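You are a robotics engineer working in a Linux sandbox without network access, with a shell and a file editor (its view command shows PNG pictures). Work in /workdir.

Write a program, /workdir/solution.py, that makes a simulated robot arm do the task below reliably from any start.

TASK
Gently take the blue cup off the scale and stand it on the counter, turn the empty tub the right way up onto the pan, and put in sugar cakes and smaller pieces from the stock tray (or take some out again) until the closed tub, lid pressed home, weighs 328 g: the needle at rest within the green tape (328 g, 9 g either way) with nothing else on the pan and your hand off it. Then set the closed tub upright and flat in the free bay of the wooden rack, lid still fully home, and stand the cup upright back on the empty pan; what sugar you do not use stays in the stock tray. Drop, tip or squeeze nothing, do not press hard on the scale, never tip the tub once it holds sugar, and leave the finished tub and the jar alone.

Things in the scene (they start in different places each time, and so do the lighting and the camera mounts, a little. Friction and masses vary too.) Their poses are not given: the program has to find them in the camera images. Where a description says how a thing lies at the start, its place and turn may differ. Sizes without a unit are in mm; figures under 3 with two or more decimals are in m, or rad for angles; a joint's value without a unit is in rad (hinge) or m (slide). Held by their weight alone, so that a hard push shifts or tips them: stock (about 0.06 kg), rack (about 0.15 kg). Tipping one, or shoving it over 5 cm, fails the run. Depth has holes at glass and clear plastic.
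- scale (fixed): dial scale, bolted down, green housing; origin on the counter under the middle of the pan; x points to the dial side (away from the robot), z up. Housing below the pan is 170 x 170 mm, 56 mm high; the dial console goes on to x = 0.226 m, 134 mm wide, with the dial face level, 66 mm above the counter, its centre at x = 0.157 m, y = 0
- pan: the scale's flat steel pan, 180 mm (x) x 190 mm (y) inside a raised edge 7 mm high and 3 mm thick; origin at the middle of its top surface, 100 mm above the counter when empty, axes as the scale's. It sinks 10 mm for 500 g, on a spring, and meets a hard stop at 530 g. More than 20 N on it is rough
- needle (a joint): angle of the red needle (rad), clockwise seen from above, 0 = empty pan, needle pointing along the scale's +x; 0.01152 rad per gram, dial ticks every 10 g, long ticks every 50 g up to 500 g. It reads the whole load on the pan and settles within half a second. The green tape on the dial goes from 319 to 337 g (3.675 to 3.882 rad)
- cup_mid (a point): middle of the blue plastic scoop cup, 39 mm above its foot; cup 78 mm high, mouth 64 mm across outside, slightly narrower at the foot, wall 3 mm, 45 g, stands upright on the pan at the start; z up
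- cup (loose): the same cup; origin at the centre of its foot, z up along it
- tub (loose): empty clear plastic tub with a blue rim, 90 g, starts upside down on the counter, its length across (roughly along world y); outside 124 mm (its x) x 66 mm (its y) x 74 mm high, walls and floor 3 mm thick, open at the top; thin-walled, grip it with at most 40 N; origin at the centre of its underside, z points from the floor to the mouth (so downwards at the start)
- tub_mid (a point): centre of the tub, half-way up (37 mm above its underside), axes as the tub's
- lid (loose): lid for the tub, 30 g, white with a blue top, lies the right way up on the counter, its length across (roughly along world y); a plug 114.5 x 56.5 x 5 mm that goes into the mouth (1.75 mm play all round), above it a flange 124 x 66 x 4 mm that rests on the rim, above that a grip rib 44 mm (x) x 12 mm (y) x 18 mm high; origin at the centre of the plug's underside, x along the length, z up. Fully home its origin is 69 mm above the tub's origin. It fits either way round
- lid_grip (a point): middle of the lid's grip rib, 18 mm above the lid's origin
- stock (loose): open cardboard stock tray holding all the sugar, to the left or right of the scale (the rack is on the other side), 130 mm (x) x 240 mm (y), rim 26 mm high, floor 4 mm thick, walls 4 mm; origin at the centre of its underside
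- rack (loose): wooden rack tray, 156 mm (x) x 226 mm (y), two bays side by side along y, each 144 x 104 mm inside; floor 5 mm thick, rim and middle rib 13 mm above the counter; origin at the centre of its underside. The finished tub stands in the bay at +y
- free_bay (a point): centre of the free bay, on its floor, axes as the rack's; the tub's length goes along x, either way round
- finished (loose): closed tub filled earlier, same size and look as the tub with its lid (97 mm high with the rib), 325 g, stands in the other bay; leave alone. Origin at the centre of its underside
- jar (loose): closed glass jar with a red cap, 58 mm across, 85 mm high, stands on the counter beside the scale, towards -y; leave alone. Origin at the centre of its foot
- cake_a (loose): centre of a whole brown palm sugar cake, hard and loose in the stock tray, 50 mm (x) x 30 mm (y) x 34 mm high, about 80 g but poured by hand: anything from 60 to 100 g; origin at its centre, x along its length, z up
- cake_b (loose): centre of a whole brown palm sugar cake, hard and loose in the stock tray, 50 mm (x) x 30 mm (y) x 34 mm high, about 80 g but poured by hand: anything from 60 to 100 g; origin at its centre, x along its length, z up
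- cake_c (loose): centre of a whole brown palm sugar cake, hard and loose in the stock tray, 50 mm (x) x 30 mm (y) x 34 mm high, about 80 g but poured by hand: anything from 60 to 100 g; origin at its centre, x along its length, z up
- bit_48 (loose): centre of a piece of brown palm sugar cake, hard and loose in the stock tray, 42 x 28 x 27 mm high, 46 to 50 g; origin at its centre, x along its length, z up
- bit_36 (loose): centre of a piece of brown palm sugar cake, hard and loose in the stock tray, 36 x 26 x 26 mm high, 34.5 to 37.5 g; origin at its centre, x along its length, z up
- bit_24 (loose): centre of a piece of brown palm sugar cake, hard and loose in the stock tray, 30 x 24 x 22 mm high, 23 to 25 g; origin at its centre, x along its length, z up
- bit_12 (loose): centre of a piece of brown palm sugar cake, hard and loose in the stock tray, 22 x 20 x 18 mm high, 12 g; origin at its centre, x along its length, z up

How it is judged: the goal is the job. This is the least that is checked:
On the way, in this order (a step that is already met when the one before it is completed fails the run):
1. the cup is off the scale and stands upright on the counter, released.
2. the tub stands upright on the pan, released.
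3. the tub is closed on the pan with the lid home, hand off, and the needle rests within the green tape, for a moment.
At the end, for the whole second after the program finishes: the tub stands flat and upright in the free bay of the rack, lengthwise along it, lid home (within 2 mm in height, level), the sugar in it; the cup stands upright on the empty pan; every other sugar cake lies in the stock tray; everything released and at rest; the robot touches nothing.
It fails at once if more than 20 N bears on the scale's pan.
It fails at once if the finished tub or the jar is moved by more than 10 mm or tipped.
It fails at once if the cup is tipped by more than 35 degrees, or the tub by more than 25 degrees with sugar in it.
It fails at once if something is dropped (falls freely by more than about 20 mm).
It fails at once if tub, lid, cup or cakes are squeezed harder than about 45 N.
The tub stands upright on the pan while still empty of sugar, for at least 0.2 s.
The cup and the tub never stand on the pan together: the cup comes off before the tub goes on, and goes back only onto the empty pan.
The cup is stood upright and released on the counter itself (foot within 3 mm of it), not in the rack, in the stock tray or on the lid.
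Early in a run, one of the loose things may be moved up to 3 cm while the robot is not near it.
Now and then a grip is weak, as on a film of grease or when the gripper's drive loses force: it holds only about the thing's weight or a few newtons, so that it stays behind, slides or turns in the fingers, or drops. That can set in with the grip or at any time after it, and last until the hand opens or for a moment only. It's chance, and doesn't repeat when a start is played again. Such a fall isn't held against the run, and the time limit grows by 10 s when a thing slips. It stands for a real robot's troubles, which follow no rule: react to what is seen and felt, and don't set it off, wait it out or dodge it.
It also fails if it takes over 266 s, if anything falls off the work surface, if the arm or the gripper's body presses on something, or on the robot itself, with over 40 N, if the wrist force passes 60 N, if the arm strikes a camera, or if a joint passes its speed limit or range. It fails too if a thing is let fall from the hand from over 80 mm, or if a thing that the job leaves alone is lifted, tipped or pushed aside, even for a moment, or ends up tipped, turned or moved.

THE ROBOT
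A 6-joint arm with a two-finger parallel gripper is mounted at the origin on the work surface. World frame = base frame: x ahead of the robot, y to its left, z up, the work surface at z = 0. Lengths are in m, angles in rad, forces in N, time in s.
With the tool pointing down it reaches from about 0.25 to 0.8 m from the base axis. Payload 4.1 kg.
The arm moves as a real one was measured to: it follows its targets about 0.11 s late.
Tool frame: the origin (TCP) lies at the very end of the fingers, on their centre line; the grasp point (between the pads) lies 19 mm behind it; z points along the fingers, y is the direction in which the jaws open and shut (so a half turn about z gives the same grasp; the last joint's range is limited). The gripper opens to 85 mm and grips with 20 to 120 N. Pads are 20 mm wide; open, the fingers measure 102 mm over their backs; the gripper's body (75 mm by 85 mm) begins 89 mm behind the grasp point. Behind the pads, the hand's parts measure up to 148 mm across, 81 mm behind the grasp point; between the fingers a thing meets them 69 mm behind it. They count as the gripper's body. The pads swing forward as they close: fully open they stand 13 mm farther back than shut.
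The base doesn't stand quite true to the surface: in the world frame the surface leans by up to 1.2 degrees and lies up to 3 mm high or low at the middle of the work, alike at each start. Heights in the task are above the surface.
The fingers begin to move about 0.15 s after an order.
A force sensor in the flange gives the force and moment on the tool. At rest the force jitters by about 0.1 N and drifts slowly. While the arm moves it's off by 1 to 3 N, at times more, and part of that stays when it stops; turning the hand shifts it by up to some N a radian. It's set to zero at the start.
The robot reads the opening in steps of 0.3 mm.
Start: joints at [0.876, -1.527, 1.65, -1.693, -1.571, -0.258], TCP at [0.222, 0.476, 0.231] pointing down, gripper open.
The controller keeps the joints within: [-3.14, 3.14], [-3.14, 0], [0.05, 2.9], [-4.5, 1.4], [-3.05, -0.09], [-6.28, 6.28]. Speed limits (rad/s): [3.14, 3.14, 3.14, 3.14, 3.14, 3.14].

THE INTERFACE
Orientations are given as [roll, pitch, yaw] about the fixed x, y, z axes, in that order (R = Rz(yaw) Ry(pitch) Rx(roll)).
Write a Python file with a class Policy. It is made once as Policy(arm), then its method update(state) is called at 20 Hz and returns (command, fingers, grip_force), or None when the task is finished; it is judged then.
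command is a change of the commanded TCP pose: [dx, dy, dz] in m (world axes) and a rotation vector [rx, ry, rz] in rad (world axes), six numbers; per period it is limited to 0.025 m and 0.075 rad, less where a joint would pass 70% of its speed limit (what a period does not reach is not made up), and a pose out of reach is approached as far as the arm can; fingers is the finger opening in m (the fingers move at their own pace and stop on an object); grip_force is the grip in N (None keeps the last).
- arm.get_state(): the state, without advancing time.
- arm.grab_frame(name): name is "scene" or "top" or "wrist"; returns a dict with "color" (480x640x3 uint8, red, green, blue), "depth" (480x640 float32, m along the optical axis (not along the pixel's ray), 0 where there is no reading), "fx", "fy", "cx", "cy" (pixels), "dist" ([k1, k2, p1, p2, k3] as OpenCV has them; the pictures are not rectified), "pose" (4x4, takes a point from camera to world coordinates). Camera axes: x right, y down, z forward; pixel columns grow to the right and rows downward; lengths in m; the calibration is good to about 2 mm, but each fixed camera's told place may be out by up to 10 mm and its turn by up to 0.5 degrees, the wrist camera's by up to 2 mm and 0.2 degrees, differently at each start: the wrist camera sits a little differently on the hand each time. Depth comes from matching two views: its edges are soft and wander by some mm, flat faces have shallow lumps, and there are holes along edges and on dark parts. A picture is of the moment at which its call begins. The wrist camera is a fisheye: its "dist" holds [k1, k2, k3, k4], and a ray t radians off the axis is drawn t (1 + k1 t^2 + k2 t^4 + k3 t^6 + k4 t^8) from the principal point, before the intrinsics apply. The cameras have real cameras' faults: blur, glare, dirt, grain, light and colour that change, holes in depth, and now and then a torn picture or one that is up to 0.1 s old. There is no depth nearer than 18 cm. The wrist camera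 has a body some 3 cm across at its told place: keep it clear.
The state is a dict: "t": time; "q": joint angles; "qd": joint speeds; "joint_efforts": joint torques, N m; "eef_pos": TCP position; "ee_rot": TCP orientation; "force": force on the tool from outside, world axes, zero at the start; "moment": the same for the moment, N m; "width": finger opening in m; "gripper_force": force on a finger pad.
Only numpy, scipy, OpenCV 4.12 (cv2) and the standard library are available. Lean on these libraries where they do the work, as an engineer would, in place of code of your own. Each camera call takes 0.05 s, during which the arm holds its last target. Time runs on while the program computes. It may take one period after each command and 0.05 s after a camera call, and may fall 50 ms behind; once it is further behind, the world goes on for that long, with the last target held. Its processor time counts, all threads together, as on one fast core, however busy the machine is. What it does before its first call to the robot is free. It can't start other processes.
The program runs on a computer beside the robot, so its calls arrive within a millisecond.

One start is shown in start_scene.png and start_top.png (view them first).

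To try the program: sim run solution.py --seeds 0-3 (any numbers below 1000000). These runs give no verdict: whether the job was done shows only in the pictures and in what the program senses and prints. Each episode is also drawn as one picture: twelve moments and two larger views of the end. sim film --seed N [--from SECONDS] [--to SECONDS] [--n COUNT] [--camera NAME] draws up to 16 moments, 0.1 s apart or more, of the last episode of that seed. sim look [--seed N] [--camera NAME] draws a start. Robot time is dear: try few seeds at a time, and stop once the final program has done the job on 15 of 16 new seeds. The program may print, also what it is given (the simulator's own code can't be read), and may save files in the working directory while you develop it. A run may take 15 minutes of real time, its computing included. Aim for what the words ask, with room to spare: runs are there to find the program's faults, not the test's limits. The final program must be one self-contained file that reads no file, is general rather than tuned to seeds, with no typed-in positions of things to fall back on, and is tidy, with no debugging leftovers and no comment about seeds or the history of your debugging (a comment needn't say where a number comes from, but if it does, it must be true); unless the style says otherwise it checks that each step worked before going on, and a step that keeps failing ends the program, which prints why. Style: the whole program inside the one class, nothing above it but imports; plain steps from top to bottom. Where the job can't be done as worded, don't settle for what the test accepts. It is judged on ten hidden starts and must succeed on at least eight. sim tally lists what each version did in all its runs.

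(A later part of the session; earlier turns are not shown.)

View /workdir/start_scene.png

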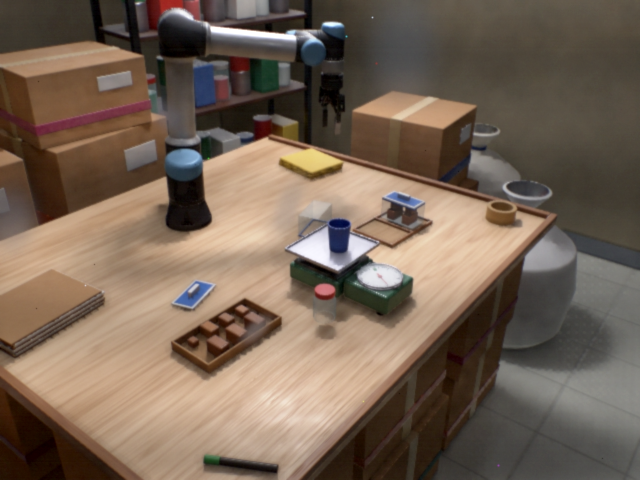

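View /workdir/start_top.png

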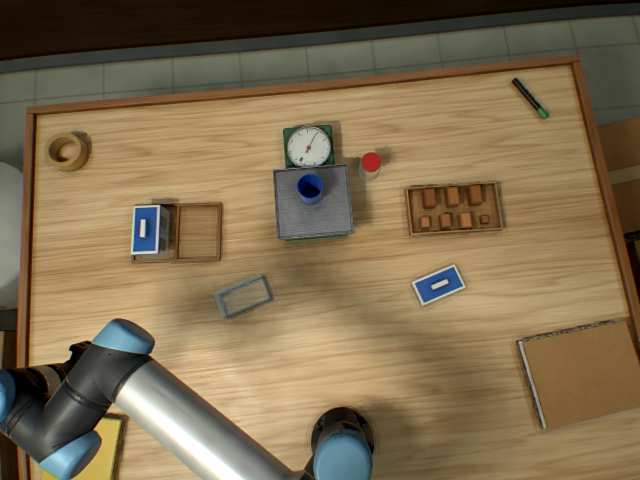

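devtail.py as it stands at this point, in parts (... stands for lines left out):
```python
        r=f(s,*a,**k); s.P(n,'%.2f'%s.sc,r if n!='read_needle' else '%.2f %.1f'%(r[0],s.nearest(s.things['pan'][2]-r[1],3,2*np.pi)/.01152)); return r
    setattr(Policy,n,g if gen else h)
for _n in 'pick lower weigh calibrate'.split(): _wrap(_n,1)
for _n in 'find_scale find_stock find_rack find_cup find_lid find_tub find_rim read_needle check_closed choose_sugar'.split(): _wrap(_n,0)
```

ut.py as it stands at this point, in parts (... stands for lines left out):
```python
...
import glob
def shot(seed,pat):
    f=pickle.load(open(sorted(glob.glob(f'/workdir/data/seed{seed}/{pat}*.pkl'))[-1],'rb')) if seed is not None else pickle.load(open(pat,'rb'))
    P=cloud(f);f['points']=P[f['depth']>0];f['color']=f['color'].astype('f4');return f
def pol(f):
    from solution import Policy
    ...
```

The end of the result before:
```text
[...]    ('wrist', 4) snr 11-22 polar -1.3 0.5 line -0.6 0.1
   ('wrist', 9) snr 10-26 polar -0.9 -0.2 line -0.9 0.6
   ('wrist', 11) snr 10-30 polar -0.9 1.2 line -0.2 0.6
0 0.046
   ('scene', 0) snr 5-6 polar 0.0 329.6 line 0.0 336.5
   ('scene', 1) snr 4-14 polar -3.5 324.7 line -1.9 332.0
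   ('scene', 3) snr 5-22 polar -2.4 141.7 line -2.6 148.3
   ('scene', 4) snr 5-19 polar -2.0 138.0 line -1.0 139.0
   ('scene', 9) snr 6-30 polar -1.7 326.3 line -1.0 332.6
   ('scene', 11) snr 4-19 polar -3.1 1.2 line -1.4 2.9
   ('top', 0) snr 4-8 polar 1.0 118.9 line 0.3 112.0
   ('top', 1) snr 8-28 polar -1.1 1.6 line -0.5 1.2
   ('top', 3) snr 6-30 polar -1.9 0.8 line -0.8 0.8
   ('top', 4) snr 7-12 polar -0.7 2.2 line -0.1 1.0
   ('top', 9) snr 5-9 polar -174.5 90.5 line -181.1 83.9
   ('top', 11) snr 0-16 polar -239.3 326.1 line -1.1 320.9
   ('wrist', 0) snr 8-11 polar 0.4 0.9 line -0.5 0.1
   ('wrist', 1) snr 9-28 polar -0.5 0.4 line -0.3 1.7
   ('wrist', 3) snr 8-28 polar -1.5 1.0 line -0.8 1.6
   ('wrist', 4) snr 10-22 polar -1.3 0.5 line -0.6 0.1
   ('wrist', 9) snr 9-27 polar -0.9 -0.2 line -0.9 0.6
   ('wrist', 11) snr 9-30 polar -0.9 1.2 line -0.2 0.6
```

```bash
cd /workdir; cat > parts/2job.py <<'E'
    # ---------------------------------------------------------------- the job

    def job(self):
        self.make_up_shortfall()
        yield from self.attempt("survey the counter", self.survey)
        yield from self.attempt("calibrate the wrist camera", self.calibrate_wrist)
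        yield from self.attempt("locate the scale", self.locate_scale)
        yield from self.attempt("take the cup off the scale", self.cup_off)
        yield from self.attempt("stand the tub on the pan", self.tub_on)
        for _ in range(self.TRIES):
            yield from self.attempt("fill the tub", self.fill)
            if (yield from self.attempt("close and weigh the tub", self.close_and_weigh)):
                break
            yield from self.attempt("take the lid off again", self.lid_off)
        else:
            raise RuntimeError("the tub does not close at the right weight")
        yield from self.attempt("set the tub in the rack", self.tub_to_rack)
        yield from self.attempt("put the cup back", self.cup_on)
        print(f"Done at {self.state['t']:.0f} s.")

    def attempt(self, name, step):
        """Runs a step; if it fails, frees the hand and starts the step afresh."""
        for tries in range(self.TRIES):
            try:
                if tries:
                    yield from self.free_hand()
                return (yield from step())
            except RuntimeError as reason:
                print(f"{self.state['t']:.0f} s, trying to {name}: {reason}")
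        yield from self.free_hand()
        raise RuntimeError(f"could not {name} in {self.TRIES} tries")

    @staticmethod
    def require(condition, complaint):
        if not condition:
            raise RuntimeError(complaint)

    # ---------------------------------------------------------------- step 1: get the bearings

    def survey(self):
        """Finds everything roughly with the top camera."""
        yield from self.wait(0.1)
        shot = self.shoot("top")
        grid = self.grid(self.WORK_MIDDLE, self.WORK_HALF, 0.004)
        heights = self.height_map(shot, self.WORK_MIDDLE, self.WORK_HALF, 0.004)
        self.clutter = ndimage.binary_opening(heights > 0.007, np.ones((2, 2)))

        def search(name, view, length, width, top):
            unclaimed = np.min([self.outside(box, grid) for box in self.things.values()], 0) > 0.004
            parts = [(self.block(length + 0.02, width + 0.02), 0), (self.block(length, width), 1)]
            score, place = self.match(view * unclaimed, self.WORK_MIDDLE, 0.004, parts, self.ANY_YAW)
            self.require(score > 0.5, f"the {name} is not to be seen")
            self.things[name] = np.r_[place, length, width, top]
            return place

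        self.things = {}
        scale = self.find_scale(shot, self.WORK_MIDDLE, self.WORK_HALF - 0.15, 0.004)
        self.dial_seen = {"top": self.find_dial(shot), "scene": self.find_dial(self.shoot("scene"))}
        self.things["cup"] = np.r_[scale, 0.17, 0.18, 0.18]     # anywhere on the pan
        finished = search("finished tub", np.abs(heights - 0.088) < 0.018, 0.124, 0.066, 0.102)
        self.find_rack(shot, finished - (0, self.BAY, 0), 0.02, 0.004)
        self.find_stock(shot, self.offset(scale, 0, 0.4 * np.sign(scale[1] - finished[1])), 0.15, 0.004)
        search("jar", np.abs(heights - 0.085) < 0.015, 0.055, 0.055, 0.085)
        level = np.dstack([grid, np.full(heights.shape, 0.009)])
        blue = self.sample(shot, np.maximum(self.blueness(shot), 0), level)
        search("lid", blue * (heights < 0.04), 0.118, 0.06, self.LID_HEIGHT)
        holes = self.sample(shot, np.float32(shot["depth"] == 0), level + (0, 0, 0.028))
        search("tub", holes, 0.132, 0.074, self.TUB_HEIGHT)

    def calibrate_wrist(self):
        """Finds how the wrist camera sits on the hand: sideways from the lid seen both ways round,
        and in height from a light touch on the counter."""
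        lid = self.things["lid"]
        yaw = self.nearest(lid[2], np.pi / 2)
        first = self.find_lid((yield from self.look(lid, yaw, 0.13)), lid)
        second = self.find_lid((yield from self.look(first, yaw - np.pi, 0.13)), first)
        shift = self.sent[:3, :3].T @ np.r_[(first - second)[:2] / 2, 0]
        self.require(np.linalg.norm(shift) < 0.0035, "the lid moved between the two pictures")
        self.camera_shift["wrist"] += shift

        self.opening = 0.0
        self.turning_spot = self.free_spot(self.offset(self.things["pan"], -0.25), 0.11)
        touch = np.r_[self.turning_spot, 0.0, 0.0, 0.0]
        yield from self.look(self.offset(touch, self.CAMERA_AHEAD), 0.0, 0.13)
        yield from self.travel(self.raised(touch, 0.005))
        felt = yield from self.feel(self.raised(touch, -0.005), 0.003, 2.5)
        self.require(felt and abs(self.pose[2]) < 0.003, "the counter is not felt where it is seen")
        self.camera_shift["wrist"][2] -= self.pose[2]
        for sighting in self.counter_sightings:
            sighting[3] += sighting[2] * self.pose[2]
        yield from self.move(self.raised(touch, 0.02))
        self.opening = self.OPEN

    def locate_scale(self):
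        """Finds the scale with the wrist camera and brings the fixed cameras into line with it."""
        pan = self.things["pan"]
        self.find_scale((yield from self.look(pan, 0.0, 0.21)), pan, 0.03, 0.0015)
        for name, place in self.dial_seen.items():
            self.camera_shift[name][:2] = self.things["dial"][:2] - place
        for name in ("finished tub", "rack", "stock", "jar", "tub"):
            self.things[name][:2] += self.camera_shift["top"][:2]

    # ---------------------------------------------------------------- step 2: the cup comes off

    def cup_off(self):
        yield from self.move_cup(self.free_spot(self.things["pan"], 0.1, [self.turning_spot]))
        self.require(abs((yield from self.weigh())) < 7, "the pan is not empty")

    def move_cup(self, place):
        """Stands the cup at a place, and looks that it does stand there."""
        cup = yield from self.seek("cup", self.find_cup, 0.0)
        hang = 0.043
        grasps = [np.r_[cup[:2], self.floor_at(cup) + hang, yaw, 0.0] for yaw in (0, 0.5, -0.5, 1, -1, 1.5)]
        yield from self.pick(self.best_grasp(grasps, self.OPEN, self.all_but("cup")), cup, self.OPEN)
        floor = self.floor_at(place, self.CUP_WEIGHT)
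        yield from self.set_down(np.r_[place, floor + hang, self.pose[3:]], hang + 0.01, 0.032)
        cup[:] = np.r_[place, cup[2:5], floor + self.CUP_HEIGHT]
        yield from self.release(self.OPEN)
        cup = yield from self.seek("cup", self.find_cup, self.pose[3])
        self.require(np.linalg.norm(cup[:2] - place) < 0.03, "the cup is not where it was put")

    # ---------------------------------------------------------------- step 3: the tub goes on

    def tub_on(self):
        """Turns the tub by quarter turns, setting it down between them, until it stands on the pan."""
        pan = self.things["pan"]
        for _ in range(6):
            tub = self.things["tub"]
            yaw = 0.0 if self.on_pan(tub) else self.nearest(tub[2], np.clip(self.pose[3], -1, 1))
            tub = yield from self.seek("tub", self.find_tub, yaw)
            if self.mouth[2] > 0 and np.linalg.norm((tub - pan)[:2]) < 0.015 and abs(np.cos(tub[2] - pan[2])) < 0.2:
                self.require((yield from self.weigh()) > 60, "the tub does not rest on the pan")
                return
            yield from self.turn_tub(tub)
        raise RuntimeError("the tub will not stay the right way up")

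    def turn_tub(self, tub):
        """Grips the tub with the hand leaning one way and sets it down leaning the other way, so that
        the face behind the hand comes up. If it is upright, or hemmed in, it is only carried."""
        floor, lean, mouth = self.floor_at(tub), np.pi / 4, self.mouth
        length, width, height = tub[3], tub[4], tub[5] - floor
        yaw = self.nearest(tub[2], self.pose[3])
        ways = (yaw, yaw - np.copysign(np.pi, yaw))
        if mouth[0]:        # on end: from the mouth's side
            way = self.nearest(tub[2] + np.pi * (mouth[0] > 0), 0.0, 2 * np.pi)
            grasps = [np.r_[self.offset(tub, mouth[0] * 0.014), floor + 0.06, way, -lean]]
        elif mouth[1]:      # on its side: by a corner, where the rim bears the pad
            grasps = [np.r_[self.offset(np.r_[tub[:2], way], -0.04), tub[5] - 0.023, way, -lean] for way in ways]
        else:
            grasps = [np.r_[tub[:2], tub[5] - 0.023, way, -lean] for way in ways if mouth[2] < 0]
        grasps += [np.r_[self.offset(tub, share * length), tub[5] - 0.03, yaw, 0.0]
                   for share in (0, 0.15, -0.15, 0.3, -0.3)]
        grasp = self.best_grasp(grasps, self.OPEN, self.all_but("tub"))
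        yield from self.pick(grasp, tub, self.OPEN)

        along, up = self.relative(np.r_[tub[:2], grasp[3]], grasp)[0], grasp[2] - floor - height / 2
        if grasp[4]:
            along, up, length, height = up, -along, height, length
        crosswise = np.copysign(np.pi / 2, grasp[3])
        if mouth[2] > 0 or (mouth[0] and grasp[4]):
            place = self.things["pan"][:3] + (0, 0, crosswise)
        else:
            place = np.r_[self.turning_spot, crosswise]
        floor = self.floor_at(place, self.TUB_WEIGHT - self.load)
        pose = np.r_[self.offset(place, along), floor + height / 2 + up, place[2], -grasp[4]]
        yield from self.set_down(pose, max(0.08, height / 2 + up), 0.035)
        tub[:] = np.r_[place, length, width, floor + height]
        yield from self.release(self.OPEN)

    # ---------------------------------------------------------------- step 4: the sugar

    def fill(self):
        """Adds sugar, or takes some out, until only the lid's weight is wanting. Two cakes go side
        by side on the tub's floor and a smaller piece may go on each."""
        for _ in range(12):
            shot = yield from self.look(self.things["tub"], 0.0, 0.2)
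            wanting = self.TARGET - self.lid_weight - (yield from self.weigh_sugar())
            tub = self.find_rim(shot, self.things["tub"])
            contents = self.find_contents(shot)
            spilt = self.find_spilt(shot)
            fits = contents[:, 2].max() < self.HEADROOM
            if spilt is not None:
                self.lost_at = spilt
            if fits and abs(wanting) <= 6 and self.lost_at is None:
                return
            stocked = yield from self.take_stock()
            if spilt is not None or len(stocked) + self.pieces_in_tub < self.PIECES:
                if self.lost_at is not None and (yield from self.gather(stocked)):
                    continue
            self.require(spilt is None, "something lies on the pan beside the tub")
            self.lost_at = None
            choice = self.choose_sugar(stocked, contents, wanting) if fits else None
            if choice:
                self.last_added, piece, seat = choice
                place = np.r_[self.offset(tub, seat[0]), tub[2] - np.pi / 2]
                yield from self.move_sugar(piece, stocked, place, self.floor_at(tub, self.last_added) + seat[1])
            elif fits and abs(wanting) <= self.TAPE - 2:
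                return
            else:
                inside = [found for found in self.find_sugar(shot, tub, 0.07) if self.outside(tub, found[1]) < 0]
                yield from self.return_sugar(sorted(inside, key=lambda found: -found[1][5]), stocked)
        raise RuntimeError("the weight does not come right")

    def weigh_sugar(self):
        """Weighs the open tub, and notes what the change says about the last piece."""
        before = self.load
        change = (yield from self.weigh()) - before
        self.pieces_in_tub += int(change > 6) - int(change < -6)
        if self.last_added in self.bit_weights and abs(change - self.last_added) < 3:
            self.bit_weights[self.last_added] = change
        self.last_added = None
        return self.load

    def take_stock(self):
        """The pieces in the stock tray."""
        shot = yield from self.look(self.things["stock"], 0.0, 0.07)
        stock = self.find_stock(shot, self.things["stock"], 0.05, 0.002)
        return [found for found in self.find_sugar(shot, stock, 0.14) if self.outside(stock, found[1]) < 0]

    def choose_sugar(self, stocked, contents, wanting):
        """The nominal weight, box and seat of the next piece: a cake, or else the heaviest of the
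        smaller pieces that together best make up the weight. None if nothing would help."""
        options = {}
        for kind, piece in stocked:
            for way in (piece, self.crosswise(piece)):
                seat = self.seat(way, contents)
                room = self.sugar_grasp(way, stocked)[0]
                rank = (room > 0.002, way[3] > way[4], way[6] == self.SUGAR[kind][2])
                if seat and room > 0 and rank > options.get(kind, ((),))[0]:
                    options[kind] = (rank, way, seat)
        if wanting > 98:
            best = [kind for kind in options if kind not in self.bit_weights]
        else:
            bits = [kind for kind in self.bit_weights if kind in options]
            counts = range(max(4 - self.pieces_in_tub, 1) + 1)
            best = min((chosen for count in counts for chosen in itertools.combinations(bits, count)),
                       key=lambda chosen: abs(wanting - sum(self.bit_weights[kind] for kind in chosen)))
        return (best[0], *options[best[0]][1:]) if best else None

    def seat(self, piece, contents):
        """The best place along the tub, and its height, where a piece rests firmly, fits under the
        lid and leaves room for the fingers. None if there is none."""
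        length, width, height = piece[3], piece[4], piece[6]
        seats = []
        for along in np.arange(-0.029, 0.03, 0.002):
            apart, aside = np.abs(contents[:, 0] - along), np.abs(contents[:, 1])
            under_piece = (apart < width / 2 + 0.002) & (aside < length / 2 + 0.002)
            under_fingers = (apart < width / 2 + 0.011) & (aside < 0.013)
            middle = contents[(apart < 0.006) & (aside < 0.006), 2]
            support = np.median(middle)
            to_wall = self.TUB_LENGTH / 2 - self.TUB_WALL - abs(along) - width / 2
            if (contents[under_piece | under_fingers, 2].max() < np.percentile(middle, 10) + 0.005
                    and support + height < self.HEADROOM and to_wall > (0.017 if support < 0.02 else 0.012)):
                seats.append((along, support))
        return min(seats, key=lambda seat: (seat[1] > 0.01, round(abs(abs(seat[0]) - 0.023), 4)), default=None)

    def gather(self, stocked):
        """Looks for a fallen piece and puts it back in the stock tray. True if there was one."""
        for place in (self.lost_at, self.things["stock"], self.things["pan"]):
            strays = self.find_strays((yield from self.look(place, 0.0, 0.15)), place)
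            if strays:
                place = strays[0][1]
                strays = self.find_strays((yield from self.look(place, 0.0, place[5] + 0.04)), place)
                yield from self.return_sugar(strays, stocked)
                return True
        return False

    def return_sugar(self, pieces, stocked):
        """Puts the first of the pieces that can be gripped in the roomiest part of the stock tray."""
        leans = (0.0, -0.5, 0.5)
        ways = [way for _, piece in pieces for way in (piece, self.crosswise(piece))
                if self.sugar_grasp(way, pieces, leans)[0] > 0]
        self.require(ways, "the piece that must go back to the stock tray cannot be gripped")
        piece, stock = ways[0], self.things["stock"]
        spots = self.grid(np.zeros(2), (stock[3:5] - piece[3:5]) / 2 - (0.008, 0.022), 0.002).reshape(-1, 2)
        gaps = [(np.abs(spots - self.relative(stock, other)) - (piece[3:5] + other[3:5]) / 2 - (0, 0.01)).max(1)
                for _, other in stocked]
        spot = spots[np.min([*gaps, np.ones(len(spots))], axis=0).argmax()]
        yield from self.move_sugar(piece, pieces, np.r_[self.offset(stock, *spot), stock[2]], self.floor_at(stock), leans)

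    def sugar_grasp(self, piece, neighbours, leans=(0.0,)):
        """The room for the hand, the pose and the opening with which to grip a piece across its width."""
        boxes = [other for _, other in neighbours if not np.array_equal(other[:2], piece[:2])]
        boxes += self.walls(self.things["stock"], 0.004, 0.026)
        boxes += self.walls(self.things["tub"], self.TUB_WALL, self.things["tub"][5])
        boxes += self.all_but("stock", "tub", "rack", "pan" if self.on_pan(piece) else "")
        options = []
        for lean, spare, depth in itertools.product(leans, (0.012, 0.006), (0.019, 0.012)):
            height = piece[5] - min(depth, piece[6] - 0.007)
            grasp = np.r_[piece[:2], height, self.nearest(piece[2], 0.0), lean]
            options.append((self.room_to_grasp(grasp, piece[4] + spare, boxes), grasp, piece[4] + spare))
        return max(options, key=lambda option: min(option[0], 0.003))

    def move_sugar(self, piece, neighbours, place, floor, leans=(0.0,)):
        """Sets a piece down at a place [x, y, yaw], on a floor of the given height."""
        tub = self.things["tub"]
        _, grasp, opening = self.sugar_grasp(piece, neighbours, leans)
        hang = grasp[2] - piece[5] + piece[6]
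        yield from self.pick(grasp, piece, opening)
        allowance = tub[5] - floor + 0.008 if self.outside(tub, place) < 0 else 0.04
        yield from self.set_down(np.r_[place[:2], floor + hang - 0.0005, place[2], grasp[4]], hang, allowance)
        self.require(self.pose[2] < floor + piece[6], "something is in the way below")
        yield from self.release(piece[4] + 0.004)

    # ---------------------------------------------------------------- step 5: the lid

    def close_and_weigh(self):
        """Puts the lid on. True if it is home and the needle rests well within the green tape."""
        open_weight = self.load
        yield from self.lid_on()
        yield from self.seek("lid", self.find_lid, 0.0)
        weight = yield from self.weigh()
        yield from self.wait(0.5)
        if abs(weight - open_weight - self.lid_weight) < 10:
            self.lid_weight = weight - open_weight
        print(f"With the lid {'home' if self.lid_is_home() else 'not home'} the tub weighs {weight:.1f} g.")
        return self.lid_is_home() and abs(weight - self.TARGET) < self.TAPE - 1

    def lid_on(self):
        """Sets the lid in the tub's mouth and presses it lightly home."""
        tub = self.things["tub"]
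        yield from self.move_lid(tub, self.floor_at(tub, self.lid_weight) + self.LID_SEAT - 0.0015)

    def lid_off(self):
        yield from self.move_lid(np.r_[self.free_spot(self.turning_spot, 0.1), np.pi / 2], 0.0)
        yield from self.weigh()

    def lid_is_home(self):
        """Whether the lid, as last seen, lies level at the height of its seat."""
        lid = self.things["lid"]
        proud = abs(lid[5] - self.LID_HEIGHT - self.LID_SEAT - self.floor_at(lid))
        return proud < 0.0018 and proud + np.abs(self.lid_slope) @ lid[3:5] / 2 < 0.0028

    def move_lid(self, place, floor):
        """Takes the lid by its rib, leaning the hand if the scale is in the way, and sets it down."""
        lid = self.things["lid"]
        yaw = self.nearest(lid[2], np.copysign(np.pi / 2, self.things["pan"][1] - lid[1]))
        lid = yield from self.seek("lid", self.find_lid, yaw)
        yaw = self.nearest(lid[2], np.clip(yaw, -1, 1))
        bottom, opening = lid[5] - self.LID_HEIGHT, 0.028
        grasps = [np.r_[self.offset(np.r_[lid[:2], way], along), bottom + 0.012 - 0.01 * np.sin(lean), way, lean]
                  for lean, along in ((0, 0), (-0.3, 0), (-0.55, 0), (-0.8, 0), (-0.9, -0.01))
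                  for way in (yaw, yaw - np.copysign(np.pi, yaw))]
        grasp = self.best_grasp(grasps, opening, self.all_but("lid", "stock"))
        along = self.relative(np.r_[lid[:2], grasp[3]], grasp)[0]
        hang, lean = grasp[2] - bottom, grasp[4]
        if abs(self.lid_slope[0]) > 0.02:
            grasp[4] -= np.arctan(self.lid_slope[0]) * np.cos(grasp[3] - lid[2])
        yield from self.pick(grasp, lid, opening, width=0.012)
        place = np.r_[place[:2], self.nearest(place[2], grasp[3])]
        yield from self.set_down(np.r_[self.offset(place, along), floor + hang, place[2], lean], hang, 0.024)
        lid[:] = np.r_[place, lid[3:5], floor + self.LID_HEIGHT]
        yield from self.release(opening)

    # ---------------------------------------------------------------- step 6: into the rack

    def tub_to_rack(self):
        rack = self.things["rack"]
        rack = self.find_rack((yield from self.look(self.offset(rack, 0, -0.02), 0.0, 0.13)), rack, 0.05, 0.002)
        bay = np.r_[self.offset(rack, 0, -self.BAY), rack[2]]
        yaw = self.nearest(self.things["tub"][2], 0.0)
        tub = yield from self.seek("tub", self.find_full_tub, yaw)
        if not self.closed:
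            yield from self.weigh()
            yield from self.lid_on()
            yield from self.weigh()
            tub = yield from self.seek("tub", self.find_full_tub, yaw)
            self.require(self.closed, "the lid is not home")

        hang = 0.03
        grasps = [np.r_[tub[:2], self.floor_at(tub) + hang, self.nearest(tub[2], yaw), 0.0]]
        yield from self.pick(self.best_grasp(grasps, 0.08, self.all_but("tub", "lid")), tub, 0.08, heavy=True)
        yield from self.set_down(np.r_[bay[:2], self.floor_at(bay) + hang, bay[2], 0.0], hang + 0.015, 0.044)
        tub[:] = np.r_[bay, tub[3:5], self.things["finished tub"][5]]
        yield from self.release(0.078)
        tub = yield from self.seek("tub", self.find_full_tub, 0.0)
        self.require((np.abs(self.relative(bay, tub)) < (0.009, 0.015)).all() and abs(np.sin(tub[2] - bay[2])) < 0.1,
                     "the tub is not in the middle of the bay")
        self.require(self.closed, "the lid is not home or the tub does not stand flat")

    # ---------------------------------------------------------------- step 7: the cup goes back

    def cup_on(self):
        on_pan_already = self.CUP_WEIGHT * self.on_pan(self.things["cup"])
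        self.require((yield from self.weigh()) < on_pan_already + 7, "the pan is not empty")
        yield from self.move_cup(self.things["pan"][:2])

E
python3 - <<'E'
from ed import *
s=open('parts/3motion.py').read()
i=s.index('    def free_spot')
head='''    # ---------------------------------------------------------------- handling

    def pick(self, grasp, thing, opening, width=None, heavy=False):
        """Comes in along the fingers, grips a thing, lifts it a little and draws it out from under
        the pan's overhang. The weight of a heavy thing must be felt."""
        width = width or thing[4]
        self.opening = opening
        yield from self.travel(self.backed_off(grasp, 0.045), then=[self.backed_off(grasp, 0.03)])
        yield from self.fingers(opening)
        blocked = yield from self.feel(grasp, 0.025, 4.0)
        self.require(not blocked, "the fingers met something on the way in")
        unloaded = yield from self.force_at_rest()
        yield from self.fingers(max(width - 0.015, 0.0))
        self.require(abs(self.state["width"] - width + 0.0015) < 0.006, "the fingers did not close on it")
        self.held = {"width": self.state["width"], "from": grasp, "thing": thing, "weak": 0}

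        lifted, away, pan = self.raised(grasp, 0.009), np.zeros(5), self.things["pan"]
        if not self.on_pan(thing):
            footprint = self.grid(np.zeros(2), thing[3:5] / 2, 0.006).reshape(-1, 2)
            footprint = np.array([self.offset(thing, *point) for point in footprint])
            while self.outside(pan, footprint + away[:2]).min() < 0.008:
                away[:2] += 0.03 * (thing[:2] - pan[:2])
        yield from self.move(lifted, lifted + away)
        loaded = yield from self.force_at_rest()
        self.require(not heavy or unloaded[2] - loaded[2] > 1.5, "its weight is not felt")

    def set_down(self, pose, hang, allowance):
        """Carries the held thing, which hangs that far below the TCP, to the allowance above a pose
        and lowers it. The allowance covers how far it can have slid in the fingers."""
        yield from self.travel(self.raised(pose, allowance), hang)
        yield from self.lower(pose)

    def lower(self, pose):
        """Lowers the held thing by feel until it stands; a first touch is confirmed slowly. The pan
        gives way, so there the hand goes by height, and eases off if it has felt the pan's stop."""
        on_pan = self.on_pan(pose)
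        end = self.raised(pose, 0.0 if on_pan else -0.005)
        slow, firm = (0.006, 3.5) if on_pan else (0.004, 2.0)
        touched = False
        while not touched and self.pose[2] > end[2] + 1e-4:
            for above, speed in ((0.02, 0.025 if on_pan else 0.018), (0.002, 0.014)):
                if self.pose[2] > pose[2] + above + 0.005:
                    if (yield from self.feel(self.raised(pose, above), speed, 1.8)):
                        break
            touched = yield from self.feel(self.raised(end, max(self.pose[2] - end[2] - 0.013, 0)), slow, firm)
        if touched and on_pan:
            yield from self.move(self.raised(self.pose, self.SINK_PER_GRAM * (430 - self.load)))

    def release(self, opening):
        """Lets go and backs away along the fingers."""
        self.held = None
        yield from self.fingers(opening)
        yield from self.move(self.backed_off(self.pose, 0.055))

    def free_hand(self):
        """Puts back whatever is still in the hand, lets go and backs away."""
        if self.held:
            home = self.held["from"]
            if np.linalg.norm((self.pose - home)[:2]) > 0.01 and self.pose[2] > home[2] + 0.02:
                yield from self.travel(self.raised(home, 0.04), 0.07)
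            yield from self.lower(home)
        yield from self.wait(0.2)
        yield from self.release(min(self.state["width"] + 0.012, self.OPEN))

    def fingers(self, opening):
        """Orders an opening and waits until the fingers stand still."""
        self.opening = opening
        widths = []
        while abs(self.state["width"] - opening) > 0.0007 and len(widths) < 60:
            widths.append(self.state["width"])
            if len(widths) > 6 and np.ptp(widths[-3:]) < 0.0005:
                break
            yield from self.tick()

    def watch_grip(self):
        """Fails the step if the held thing is gone, or if the grip sags before it has left its place."""
        held = self.held
        if self.state["width"] < held["width"] - 0.008:
            thing, self.held = held["thing"], None
            self.lost_at = self.state["eef_pos"][:2]
            thing[5] += self.floor_at(self.lost_at) - self.floor_at(thing)
            thing[:2] = self.lost_at
            raise RuntimeError("it slipped out of the fingers")
        if self.state["gripper_force"] < 0.3 * self.GRIP:
            held["weak"] += 1
            self.require(held["weak"] != 2 or np.linalg.norm((self.pose - held["from"])[:2]) > 0.005, "the grip is weak")

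    # ---------------------------------------------------------------- keeping clear

    def all_but(self, *names):
        return [box for name, box in self.things.items() if name not in names]

    def best_grasp(self, grasps, opening, boxes):
        """The first of the grasps with ample room for the hand, or else the roomiest."""
        rooms = [self.room_to_grasp(grasp, opening, boxes) for grasp in grasps]
        self.require(max(rooms) > 0, "there is no room for the hand")
        return grasps[np.argmax(np.minimum(rooms, 0.008))]

    def room_to_grasp(self, grasp, opening, boxes):
        return min(self.room(self.backed_off(grasp, back), opening, boxes) for back in (0, 0.02, 0.045))

    def room(self, pose, opening, boxes):
        """Least gap between the hand and the boxes; negative too with the wrist near the base."""
        pad = opening / 2
        tip = 0.0573 - np.sqrt(0.0575 ** 2 - (pad - 0.0057) ** 2)       # the pads swing back as they open
        # Half-sizes along the tool's x and y, and distance behind the TCP, from fingertip to camera.
        outline = np.array([(0.010, pad, tip), (0.010, pad + 0.008, tip), (0.011, pad + 0.009, tip + 0.03),
                            (0.015, pad + 0.014, tip + 0.046), (0.02, pad + 0.014, tip + 0.06),
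                            (0.02, pad + 0.033, tip + 0.07), (0.02, 0.062 + 0.28 * pad, 0.1),
                            (0.038, 0.043, 0.108), (0.045, 0.045, 0.17), (0.1, 0.015, 0.172)])
        outline = np.linspace(outline[:-1], outline[1:], 5).reshape(-1, 3)
        points = np.vstack([outline * (x, y, -1) for x in (-1, 0, 1) for y in (-1, 1)])
        tool = self.matrix(pose)
        points = self.transform(tool, points[points[:, 0] > -0.046])
        gaps = [np.maximum(self.outside(box, points), points[:, 2] - box[5]).min() for box in boxes]
        wrist = self.transform(tool, np.array([0, 0, -0.31]))
        return min(np.hypot(*wrist[:2]) - 0.26, *gaps)

'''
open('parts/3motion.py','w').write(head+s[i:])
func('tick','''
    def tick(self):
        """Sends the commanded pose for one period."""
        target = self.counter @ self.matrix(self.pose)
        turn = Rotation.from_matrix(target[:3, :3] @ self.sent[:3, :3].T).as_rotvec()
        command = np.r_[target[:3, 3] - self.sent[:3, 3], turn]
        self.sent = target
        yield command, self.opening, self.GRIP
        if self.held:
            self.watch_grip()
''')
rep('''        forces = []
        for _ in range(5):
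            yield from self.tick()
            forces.append(self.state["force"])
        at_rest = np.mean(forces[2:], axis=0)
''','''        at_rest = yield from self.force_at_rest()
''')
rep('''    def wait(self''','''    def force_at_rest(self):
        forces = []
        for _ in range(5):
            yield from self.tick()
            forces.append(self.state["force"])
        return np.mean(forces[2:], axis=0)

    def wait(self''')
rep('''        for self.pose in [*path[1:], path[-1], path[-1]]:
''','''        for pose in [*path[1:], path[-1], path[-1]]:
            self.pose = pose
''')
rep('''        yield from self.move(*over, goal, *then)
''','''        yield from self.move(*over, goal, *then)
        yield from self.wait(0.25)
        if np.abs(self.measured_tool() - self.sent).max() > 0.0015:
            goal = self.pose
            yield from self.wait(0.2)
            self.make_up_shortfall()
            yield from self.move(goal)
            yield from self.wait(0.25)
''')
func('look','''
    def seek(self, name, find, yaw):
        """Finds a thing from right above it: where it was last, or else round about."""
        last = self.things[name].copy()
        for shift in ((0, 0), (0, 0.11), (0, -0.11), (-0.11, 0), (0.11, 0)):
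            near = last[:2] + shift
            try:
                found = find((yield from self.look(near, yaw, max(last[5] + 0.04, 0.09))), near)
                if np.linalg.norm(found[:2] - near) > 0.02 or abs(found[5] - last[5]) > 0.02:
                    found = find((yield from self.look(found, yaw, max(found[5] + 0.04, 0.09))), found)
                return found
            except RuntimeError:
                self.things[name] = last
        raise RuntimeError(f"the {name} is not to be seen standing on anything flat")

    def look(self, place, yaw, height):
        """Brings the wrist camera over a place, the TCP at least that high, and takes a picture."""
        pose = np.r_[self.offset(np.r_[place[:2], yaw], -self.CAMERA_AHEAD), height, yaw, 0.0]
        pose[:2] *= np.clip(np.hypot(*pose[:2]), 0.29, 0.76) / np.hypot(*pose[:2])
        while self.room(pose, self.OPEN, self.things.values()) < 0.02:
            pose[2] += 0.01
        yield from self.travel(pose)
        yield from self.wait(0.1)
        return self.shoot("wrist")
''')
rep('''    def pan_height(self, added=0.0):
        return 0.1 - self.SINK_PER_GRAM * (self.load + added)
''','''    def walls(self, box, thickness, top):
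        """The four walls of an open box."""
        length, width = box[3:5]
        ends = [np.r_[self.offset(box, side * (length - thickness) / 2), box[2], thickness, width, top]
                for side in (-1, 1)]
        return ends + [np.r_[self.offset(box, 0, side * (width - thickness) / 2), box[2], length, thickness, top]
                       for side in (-1, 1)]

    @staticmethod
    def crosswise(box):
        """The same box with its length and width named the other way round."""
        return np.r_[box[:2], box[2] + np.pi / 2, box[4], box[3], box[5:]]

    def on_pan(self, place):
        return self.outside(self.things["pan"], place) < 0
''')
func('floor_at','''
    def floor_at(self, place, added=0.0):
        """Height of the surface on which a thing at that place rests; the pan sinks with added weight."""
        if self.on_pan(place):
            return 0.1 - self.SINK_PER_GRAM * (self.load + added)
        for name, height in (("stock", 0.004), ("rack", 0.005)):
            if self.outside(self.things[name], place) < 0:
                return height
        return 0.0
''')
rep('''    @staticmethod
    def tip_setback(opening):
        """How far the fingertips stand behind the TCP, as the pads swing on their links."""
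        return 0.0573 - np.sqrt(0.0575 ** 2 - (opening / 2 - 0.0057) ** 2)

''','')
rep('red, green, blue = cv2.split(shot["color"])\n        return (blue','red, _, blue = cv2.split(shot["color"])\n        return (blue')
s=open('parts/1head.py').read()
a=s.index('    PERIOD');b=s.index('    def update')
s=s[:a]+'''    PERIOD = 0.05
    TRIES = 4
    OPEN, GRIP = 0.085, 22.0
    CAMERA_AHEAD = 0.08                 # of the TCP, along the tool's x
    TARGET, TAPE = 328.0, 9.0
    RAD_PER_GRAM, SINK_PER_GRAM = 0.01152, 0.01 / 500
    CUP_WIDTH, CUP_HEIGHT, CUP_WEIGHT = 0.064, 0.078, 45.0
    TUB_LENGTH, TUB_WIDTH, TUB_HEIGHT, TUB_WALL, TUB_WEIGHT = 0.124, 0.066, 0.074, 0.003, 90.0
    LID_HEIGHT, LID_SEAT = 0.027, 0.069
    HEADROOM = 0.0685                   # sugar may reach this high above the tub's underside
    BAY = 0.055                         # from the rack's middle to a bay's
    PIECES = 7
    SUGAR = {80: (0.050, 0.030, 0.034), 48: (0.042, 0.028, 0.027), 36: (0.036, 0.026, 0.026),
             24: (0.030, 0.024, 0.022), 12: (0.022, 0.020, 0.018)}
    WORK_MIDDLE, WORK_HALF = np.array([0.5, 0.0]), np.array([0.35, 0.66])   # the counter within reach
    ANY_YAW, SMALL_YAW = np.arange(0, np.pi, 0.13), np.arange(-0.36, 0.37, 0.045)

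    def __init__(self, arm):
        cv2.setNumThreads(1)
        self.arm = arm
        self.state = None
        self.pose = None                # commanded hand pose
        self.sent = None                # the same as last sent, a matrix in the world frame
        self.opening = self.OPEN
        self.held = None                # the grip on what is in the hand
        self.lost_at = None             # where something slipped out of the hand

        self.counter = np.eye(4)        # counter frame to world
        self.counter_sightings = []
        self.camera_shift = {name: np.zeros(3) for name in ("wrist", "top", "scene")}
        self.dial_seen = {}             # where each fixed camera puts the dial
        self.rays = {}

        self.things = {}
        self.clutter = None             # map of what stands on the counter at the start
        self.turning_spot = None
        self.mouth = None               # the way the empty tub's mouth faces, in its box's axes
        self.lid_slope = None           # along and across the lid
        self.closed = False

        self.load = self.CUP_WEIGHT     # on the pan
        self.lid_weight = 30.0
        self.bit_weights = {kind: float(kind) for kind in (48, 36, 24, 12)}
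        self.pieces_in_tub = 0
        self.last_added = None
        self.steps = self.job()

'''+s[b:]
open('parts/1head.py','w').write(s)
E
cat > parts/4find.py <<'E'
    # ---------------------------------------------------------------- reading the scale

    def weigh(self):
        """Reads the load on the pan from every camera that shows the needle clearly. The scene camera
        sees the dial aslant and counts for less."""
        readings = [(*self.read_needle(self.shoot(name)), trust)
                    for name, trust in (("top", 1.0), ("scene", 0.4), ("wrist", 1.0))]
        if max(clarity * trust for clarity, _, trust in readings) < 11:
            readings.append((*self.read_needle((yield from self.look(self.things["dial"], 0.0, 0.14))), 1.0))
        clarities, angles, trusts = np.array(readings).T
        votes = (clarities > 7) * (clarities * trusts) ** 2
        self.require(votes.any(), "the needle is not to be seen")
        angles = self.nearest(angles, angles[votes.argmax()], 2 * np.pi)
        angle = np.average(angles, weights=votes * (np.abs(angles - angles[votes.argmax()]) < 0.06))
        self.load = self.nearest(self.things["pan"][2] - angle, 3.0, 2 * np.pi) / self.RAD_PER_GRAM
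        return self.load

    def read_needle(self, shot):
        """How far the needle stands out from the grain of a picture, and its direction."""
        dial, level = self.things["dial"], 0.068
        view = shot["pose"][:3, 3] - np.r_[dial[:2], level]
        if shot["fisheye"] and np.hypot(*view[:2]) > 0.75 * view[2]:
            return 0.0, 0.0
        red, green, _ = cv2.split(shot["color"])
        redness = 0.7 * red - green         # about the same on the green tape as on the white face
        _, hub = self.match_image(shot, red - green, [(self.disc(0.013, level), 1)], dial, 0.004, [0.0], 0.001)

        def along_lines(angles, asides, radii):
            places = hub[0] + 1j * hub[1] + np.exp(1j * angles)[:, None] * (radii + 1j * asides[:, None])
            return self.sample(shot, redness, np.dstack([places.real, places.imag, np.full(places.shape, level)])).mean(1)

        angles = np.arange(0, 2 * np.pi, 0.005)
        sweep = along_lines(angles, np.zeros_like(angles), np.arange(0.016, 0.046, 0.001))
        sweep = ndimage.gaussian_filter1d(sweep, 8, mode="wrap") - ndimage.gaussian_filter1d(sweep, 30, mode="wrap")
        clarity = sweep.max() / (np.roll(sweep, -sweep.argmax())[80:-80].std() + 0.05)

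        angles, asides = np.meshgrid(angles[sweep.argmax()] + np.linspace(-0.1, 0.1, 67), np.linspace(-0.003, 0.003, 31))
        radii = np.r_[np.arange(-0.015, -0.007, 0.0005), np.arange(0.008, 0.046, 0.001)]
        left, middle, right = (along_lines(angles.ravel(), asides.ravel() + side, radii) for side in (-0.005, 0, 0.005))
        ridge = ndimage.gaussian_filter((2 * middle - left - right).reshape(angles.shape), (3, 1.3))
        return clarity, angles.flat[ridge.argmax()]

    # ---------------------------------------------------------------- finding things

    def find_scale(self, shot, near, reach, cell):
        parts = [(self.block(0.186, 0.196), 1)]
        score, place = self.match_heights(shot, lambda z: z > 0.088, parts, near, reach, self.SMALL_YAW, cell)
        self.require(score > 0.5, "the scale is not to be seen")
        self.things["pan"] = np.r_[place, 0.186, 0.196, 0.107]
        self.things["dial"] = np.r_[self.offset(place, 0.157), place[2], 0.138, 0.134, 0.075]
        return place

    def find_dial(self, shot):
        """Finds the dial by the hole that its glass leaves in the depth."""
        parts = [(self.disc(0.116, 0.071), 1)]
        _, place = self.match_image(shot, np.float32(shot["depth"] == 0), parts, self.things["dial"], 0.05, [0.0], 0.002)
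        return place[:2]

    def find_stock(self, shot, near, reach, cell):
        """Finds the stock tray by its thin rim."""
        parts = [(self.block(0.131, 0.241), 1), (self.block(0.119, 0.229), 0)]
        score, place = self.match_heights(shot, lambda z: ndimage.white_tophat(np.clip(z, 0.004, 0.016), 5), parts,
                                          near, reach, self.SMALL_YAW, cell)
        self.require(score > 0.4, "the stock tray is not to be seen")
        self.things["stock"] = np.r_[place, 0.13, 0.24, 0.04]
        return self.things["stock"]

    def find_rack(self, shot, near, reach, cell):
        parts = [(self.block(0.156, 0.226), 1), (self.block(0.144, 0.104, y=-self.BAY), 0.4),
                 (self.block(0.144, 0.104, y=self.BAY), 0.3), (self.block(0.124, 0.066, y=self.BAY), 1)]
        score, place = self.match_heights(shot, lambda z: np.clip(z, 0, 0.013), parts, near, reach, self.SMALL_YAW, cell)
        self.require(score > 0.4, "the rack is not to be seen")
        self.things["rack"] = np.r_[place, 0.156, 0.226, 0.013]
        return self.things["rack"]

    def find_cup(self, shot, near):
        """Finds the cup by its blue outline; its rim must be at the height of a cup that stands."""
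        floor = self.floor_at(near)
        body = np.vstack([self.disc(self.CUP_WIDTH, floor + self.CUP_HEIGHT), self.disc(0.054, floor)])
        blue = np.clip(self.blueness(shot), 0.05, 0.2)
        for reach, cell in ((0.08, 0.003), (0.02, 0.001)):
            score, near = self.match_image(shot, blue, [(body, 1)], near, reach, [0.0], cell)
        points = shot["points"][np.linalg.norm(shot["points"][:, :2] - near[:2], axis=1) < 0.036]
        upright = np.sum(np.abs(points[:, 2] - floor - self.CUP_HEIGHT) < 0.008) > 10
        self.require(score > 0.6 and upright, "the cup is not to be seen standing upright")
        self.things["cup"] = np.r_[near[:2], 0.0, self.CUP_WIDTH, self.CUP_WIDTH, floor + self.CUP_HEIGHT]
        return self.things["cup"]

    def find_tub(self, shot, near):
        """Finds the empty tub, on any of its faces, by the hole it leaves in the depth, and its mouth by
        the blue rim. The rim, and the floor seen from inside, do give depth."""
        floor = self.floor_at(near)
        high = np.zeros_like(shot["depth"])
        high[shot["depth"] > 0] = shot["points"][:, 2] > floor + 0.02
        hole = np.maximum(shot["depth"] == 0, cv2.morphologyEx(high, cv2.MORPH_TOPHAT, np.ones((7, 7))))
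        length, width, height = self.TUB_LENGTH, self.TUB_WIDTH, self.TUB_HEIGHT
        bare_floor = [(self.block(length - 0.006, width - 0.006, [floor + self.TUB_WALL]), 0)]
        lines = cv2.morphologyEx(self.blueness(shot), cv2.MORPH_TOPHAT, np.ones((7, 7)))
        fits = []
        for size, inside, mouths in (((length, width, height), [], [(0, 0, -1)]),
                                     ((length, width, height), bare_floor, [(0, 0, 1)]),
                                     ((height, width, length), [], [(1, 0, 0), (-1, 0, 0)]),
                                     ((length, height, width), [], [(0, 1, 0), (0, -1, 0)])):
            parts = [(self.block(*size[:2], [floor, floor + size[2]]), 1)] + inside
            score, place = self.match_image(shot, hole, parts, near, 0.07, self.ANY_YAW, 0.003)
            for cell in (0.002, 0.001):
                score, place = self.match_image(shot, hole, parts, place, 0.03, [place[2]], cell)
            u, v = np.diag(np.subtract(size, self.TUB_WALL))[np.equal(mouths[0], 0)] / 2
            corners = np.array([u + v, u - v, -u - v, v - u])
            ring = np.linspace(corners, np.roll(corners, 1, 0), 20)
            turn = Rotation.from_euler("z", place[2]).as_matrix()
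            for mouth in np.array(mouths):
                rim = (ring + mouth * (height / 2 - 0.003)) @ turn.T + np.r_[place[:2], floor + size[2] / 2]
                fits.append((score, self.sample(shot, lines, rim).mean(), np.r_[place, size[:2], floor + size[2]], mouth))
        best = max(fit[0] for fit in fits)
        self.require(best > 0.65, "the tub is not to be seen")
        _, _, self.things["tub"], self.mouth = max((fit for fit in fits if fit[0] > best - 0.05), key=lambda fit: fit[1])
        return self.things["tub"]

    def find_rim(self, shot, near):
        """Finds the upright, open tub precisely by its blue rim."""
        top = self.floor_at(near) + self.TUB_HEIGHT
        length, width, wall = self.TUB_LENGTH, self.TUB_WIDTH, self.TUB_WALL
        band = [top - 0.008, top]
        parts = [(self.block(length, wall, band, y=side * (width - wall) / 2), 1) for side in (-1, 1)]
        parts += [(self.block(wall, width, band, x=side * (length - wall) / 2), 1) for side in (-1, 1)]
        lines = cv2.morphologyEx(self.blueness(shot), cv2.MORPH_TOPHAT, np.ones((9, 9)))
        _, place = self.match_image(shot, lines, parts, near, 0.05, np.arange(0, np.pi, 0.06), 0.002)
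        score, place = self.match_image(shot, lines, parts, place, 0.005, [place[2]], 0.0007)
        self.require(score > 0.45, "the tub's rim is not to be seen")
        self.things["tub"] = np.r_[place[:2], self.nearest(place[2], np.pi / 2), length, width, top]
        return self.things["tub"]

    def find_lid(self, shot, near):
        """Finds the lid, at whatever height it lies, by its blue top, and notes how it slopes."""
        blue = np.maximum(self.blueness(shot), 0)
        points = shot["points"][blue[shot["depth"] > 0] > 0.05]
        points = points[np.linalg.norm(points[:, :2] - near[:2], axis=1) < 0.13]
        points = points[self.outside(self.things["finished tub"], points) > 0.01]

        def match_at(top, centre, reach, yaws, cell):
            parts = [(self.block(0.112, 0.054, [top]), 1), (self.block(0.044, 0.012, [top, top + 0.018]), 0)]
            return self.match_image(shot, blue, parts, centre, reach, yaws, cell)

        counts, levels = np.histogram(points[:, 2], np.arange(0.003, 0.2, 0.004))
        fits = []
        for level in levels[np.argsort(counts)[-4:]] + 0.002:
            _, place = match_at(level, near, 0.06, self.ANY_YAW, 0.003)
            heights = points[self.outside(np.r_[place, 0.1, 0.045], points) < 0, 2]
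            if len(heights) > 100:
                fits.append(match_at(np.median(heights), place, 0.01, [place[2]], 0.001))
        score, place = max(fits, key=lambda fit: fit[0], default=(0, None))
        self.require(score > 0.65, "the lid is not to be seen")
        local = self.relative(place, points)
        top = (np.abs(local) < (0.054, 0.026)).all(1) & (np.abs(local) > (0.03, 0.014)).any(1)
        self.require(top.sum() > 80, "the lid is not to be seen in the depth")
        plane = self.fit_plane(np.c_[local[top], points[top, 2]])
        self.lid_slope = plane[:2]
        self.things["lid"] = np.r_[place, self.TUB_LENGTH, self.TUB_WIDTH, plane[2] + 0.0175]
        return self.things["lid"]

    def find_full_tub(self, shot, near):
        """Finds the filled tub by its lid if that is home, and else by its rim."""
        lid = self.things["lid"]
        try:
            self.find_lid(shot, near)
            self.closed = self.lid_is_home()
        except RuntimeError:
            self.things["lid"], self.closed = lid.copy(), False
        self.things["tub"] = self.things["lid"] if self.closed else self.find_rim(shot, near)
        return self.things["tub"]

    def find_sugar(self, shot, near, reach):
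        """Finds pieces of sugar by their flat tops. Each is (nominal weight, box with its height added)."""
        cell = 0.001
        heights = cv2.medianBlur(np.nan_to_num(self.height_map(shot, near, (reach, reach), cell)), 3)
        grid = self.grid(near, (reach, reach), cell)
        flat = (cv2.morphologyEx(heights, cv2.MORPH_GRADIENT, np.ones((3, 3))) < 0.003) & (heights > 0.014)
        flat &= np.abs(self.outside(self.things["stock"], grid) + 0.002) > 0.003      # not the tray's rim
        brush = cv2.getStructuringElement(cv2.MORPH_ELLIPSE, (9, 9))
        labels, _ = ndimage.label(cv2.morphologyEx(np.uint8(flat), cv2.MORPH_OPEN, brush))
        stances = [(kind, size) for kind, edges in self.SUGAR.items()
                   for size in itertools.permutations(edges) if size[0] >= size[1]]
        pieces = []
        for cells in ndimage.value_indices(labels, ignore_value=0).values():
            centre, sides, angle = cv2.minAreaRect(grid[cells].astype(np.float32))
            yaw = np.radians(angle + 90 * (sides[1] > sides[0]))
            centre, top = np.array(centre), np.median(heights[cells])
            floors = [self.floor_at(centre)]
            if self.outside(self.things["tub"], centre) < 0:
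                floors = floors[0] + self.TUB_WALL + np.array([0, 0.034])           # on the floor or on a cake
            seen = [np.array([max(sides) + 0.004, min(sides) + 0.004, top - floor]) for floor in floors]
            misfit, kind, size = min((np.linalg.norm((measure - size) * (1, 1, 2.5)), kind, size)
                                     for kind, size in stances for measure in seen)
            if misfit < 0.012:
                _, place = self.match_heights(shot, lambda z: np.abs(z - top) < 0.005, [(self.block(*size[:2]), 1)],
                                              centre, 0.003, yaw + np.array([-0.1, 0, 0.1]), cell)
                pieces.append((kind, np.r_[place, size[:2], top, size[2]]))
        return pieces

    def find_strays(self, shot, near):
        """Pieces of sugar that lie neither in the stock tray nor in the tub."""
        return [found for found in self.find_sugar(shot, near, 0.25)
                if all(self.outside(box, found[1]) > 0.005 for box in self.all_but("pan", "rack"))]

    def find_spilt(self, shot):
        """Where something lies on the pan beside the tub; None if nothing does."""
        pan = self.things["pan"]
        grid = self.grid(pan, (0.12, 0.12), 0.002)
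        high = self.height_map(shot, pan, (0.12, 0.12), 0.002) > self.floor_at(pan) + 0.013
        beside = self.on_pan(grid) & (self.outside(self.things["tub"], grid) > 0.004)
        spilt = ndimage.binary_opening(high & beside, np.ones((5, 5)))
        return np.median(grid[spilt], axis=0) if spilt.any() else None

    def find_contents(self, shot):
        """The surface of what lies in the tub, as points in the tub's axes."""
        tub = self.things["tub"]
        heights = cv2.medianBlur(np.nan_to_num(self.height_map(shot, tub, (0.07, 0.07), 0.001)), 5)
        heights = ndimage.grey_opening(heights, 5) - self.floor_at(tub)
        local = self.relative(tub, self.grid(tub, (0.07, 0.07), 0.001))
        inside = (np.abs(local) < (0.052, 0.023)).all(-1)
        return np.c_[local[inside], np.maximum(heights[inside], self.TUB_WALL)]

E
python3 - <<'E'
from ed import *
func('fit_counter','''
    def fit_counter(self, points):
        within = (np.abs(points[:, :2] - self.WORK_MIDDLE) < self.WORK_HALF).all(1)
        points = points[within & (np.abs(points[:, 2]) < 0.04)]
        self.require(len(points) > 200, "the camera does not show the counter")
        return self.fit_plane(points)

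    @staticmethod
    def fit_plane(points):
        """The plane on which most of the points lie, as z = plane @ (x, y, 1)."""
        rows = np.c_[points[:, :2], np.ones(len(points))]
        plane = np.array([0, 0, np.median(points[:, 2])])
        for _ in range(7):
            misfit = np.abs(rows @ plane - points[:, 2])
            good = misfit <= 2.5 * np.median(misfit)
            plane = np.linalg.lstsq(rows[good], points[good, 2], rcond=None)[0]
        return plane
''')
rep('''        shot = dict(frames[-1])
''','''        shot = dict(frames[-1], fisheye=name == "wrist")
''')
rep('''        shot["lens"] = np.array([[shot["fx"], 0, shot["cx"]], [0, shot["fy"], shot["cy"]], [0, 0, 1]])
        if name not in self.rays:
''','''        if name not in self.rays:
            lens = np.array([[shot["fx"], 0, shot["cx"]], [0, shot["fy"], shot["cy"]], [0, 0, 1]])
''')
rep('shot["lens"], shot','lens, shot')
rep('undistortPoints if name == "wrist"','undistortPoints if shot["fisheye"]')
rep('''        fisheye = len(shot["dist"]) == 4
''','');rep('if fisheye else','if shot["fisheye"] else')
E
sed -i "s/check_closed choose_sugar/lid_is_home find_spilt find_strays choose_sugar/" devtail.py; sed -i "s/P=cloud(f);f\['points'\]/f['fisheye']=len(f['dist'])==4;P=cloud(f);f['points']/" ut.py
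cat > inj.py <<'E'
# drops: camera-id -> {grip number: seconds after grip}; the fingers are opened for a moment
_PLANS=PLANS
_upd=Policy.update
def _u(s,st):
    r=_upd(s,st)
    if r is None or not s.tag: return r
    plan=_PLANS.get(s.tag.split('/r')[-1],{})
    if s.held and s.held is not getattr(s,'_h',None): s._h=s.held; s.n+=1; s._t=st['t']; s._w=st['width']; s._o=s.opening
    if s.n in plan and 0<=st['t']-s._t-plan[s.n]<.22:
        if st['t']-s._t-plan[s.n]<.05: s.P('INJ',s.n,s.pose)
        return r[0],s._w+.006,r[2]
    return r
Policy.update=_u
E
sed "s/=PLANS/={'251027':{2:2.2,6:2.3},'258885':{4:2.7,7:1.2},'238068':{3:2.6,1:.5},'251104':{7:2.0,9:.7}}/" inj.py > i.py; sh mk.sh i.py; python3 -m pyflakes solution.py; python3 t.py | grep -c stock; time sh go.sh 2 0 4 9; python3 sm.py 2 0 4 9
```

```text
10
seed 2: ran (189.22 s, 2.17 s of it while the program computed)
  peaks : {'wrist_N': 32.87, 'joint_speed': 0.64}
    40.1 INJ 2 [ 0.3113 -0.0056  0.105   1.5086  0.5808]
    40.2 INJ 2 [0.3114 0.0031 0.105  1.521  0.6217]
    105.8 INJ 6 [ 0.5279  0.0419  0.2022 -0.112   0.    ]
    106 s, trying to fill the tub: it slipped out of the fingers
    115 s, trying to fill the tub: the grip is weak
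    With the lid home the tub weighs 325.5 g.
    Done at 188 s.
seed 2 drawn, picture: /workdir/pics/film_23_2.png
   maxgf 37.386 weak [(40.4, 40.5), (106.1, 106.2), (115.3, 118.5), (164.2, 164.3)]
seed 0: ran (184.84 s, 2.19 s of it while the program computed)
  peaks : {'wrist_N': 14.08, 'joint_speed': 0.65}
    72.2 INJ 4 [ 0.5849 -0.03    0.1947 -0.1221  0.    ]
    73 s, trying to fill the tub: it slipped out of the fingers
    115.0 INJ 7 [0.5091 0.2823 0.1995 1.4688 0.    ]
    116 s, trying to fill the tub: it slipped out of the fingers
    With the lid home the tub weighs 325.0 g.
    Done at 183 s.
seed 0 drawn, picture: /workdir/pics/film_24_0.png
   maxgf 30.6907 weak [(72.4, 72.5), (115.2, 115.4)]
seed 4: ran (166.07 s, 1.67 s of it while the program computed)
  peaks : {'wrist_N': 24.87, 'joint_speed': 0.66}
    23.1 INJ 1 [0.5797 0.0631 0.1526 0.     0.    ]
    23 s, trying to take the cup off the scale: the grip is weak
    24 s, trying to take the cup off the scale: it slipped out of the fingers
    46.3 INJ 3 [ 0.309   0.0519  0.1178 -1.5648  0.7682]
    46.4 INJ 3 [ 0.3084  0.0507  0.1154 -1.5685  0.7788]
    With the lid home the tub weighs 326.9 g.
    Done at 165 s.
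seed 4 drawn, picture: /workdir/pics/film_25_4.png
   maxgf 31.7239 weak [(23.3, 23.4), (46.6, 46.7)]
seed 9: ran (192.22 s, 2.07 s of it while the program computed)
  peaks : {'wrist_N': 24.06, 'joint_speed': 0.6}
    122.2 INJ 7 [ 0.5928 -0.0273  0.2004  1.6293  0.    ]
    122.2 INJ 7 [ 0.5928 -0.0273  0.1978  1.6293  0.    ]
    123 s, trying to close and weigh the tub: it slipped out of the fingers
    With the lid home the tub weighs 328.9 g.
    152.6 INJ 9 [ 0.5931 -0.0262  0.1617 -1.5158  0.    ]
    153 s, trying to set the tub in the rack: it slipped out of the fingers
    Done at 191 s.
seed 9 drawn, picture: /workdir/pics/film_26_9.png
   maxgf 36.3962 weak [(122.4, 122.6), (152.9, 153.0)]

real	4m4.575s
user	0m0.158s
sys	0m0.046s
```

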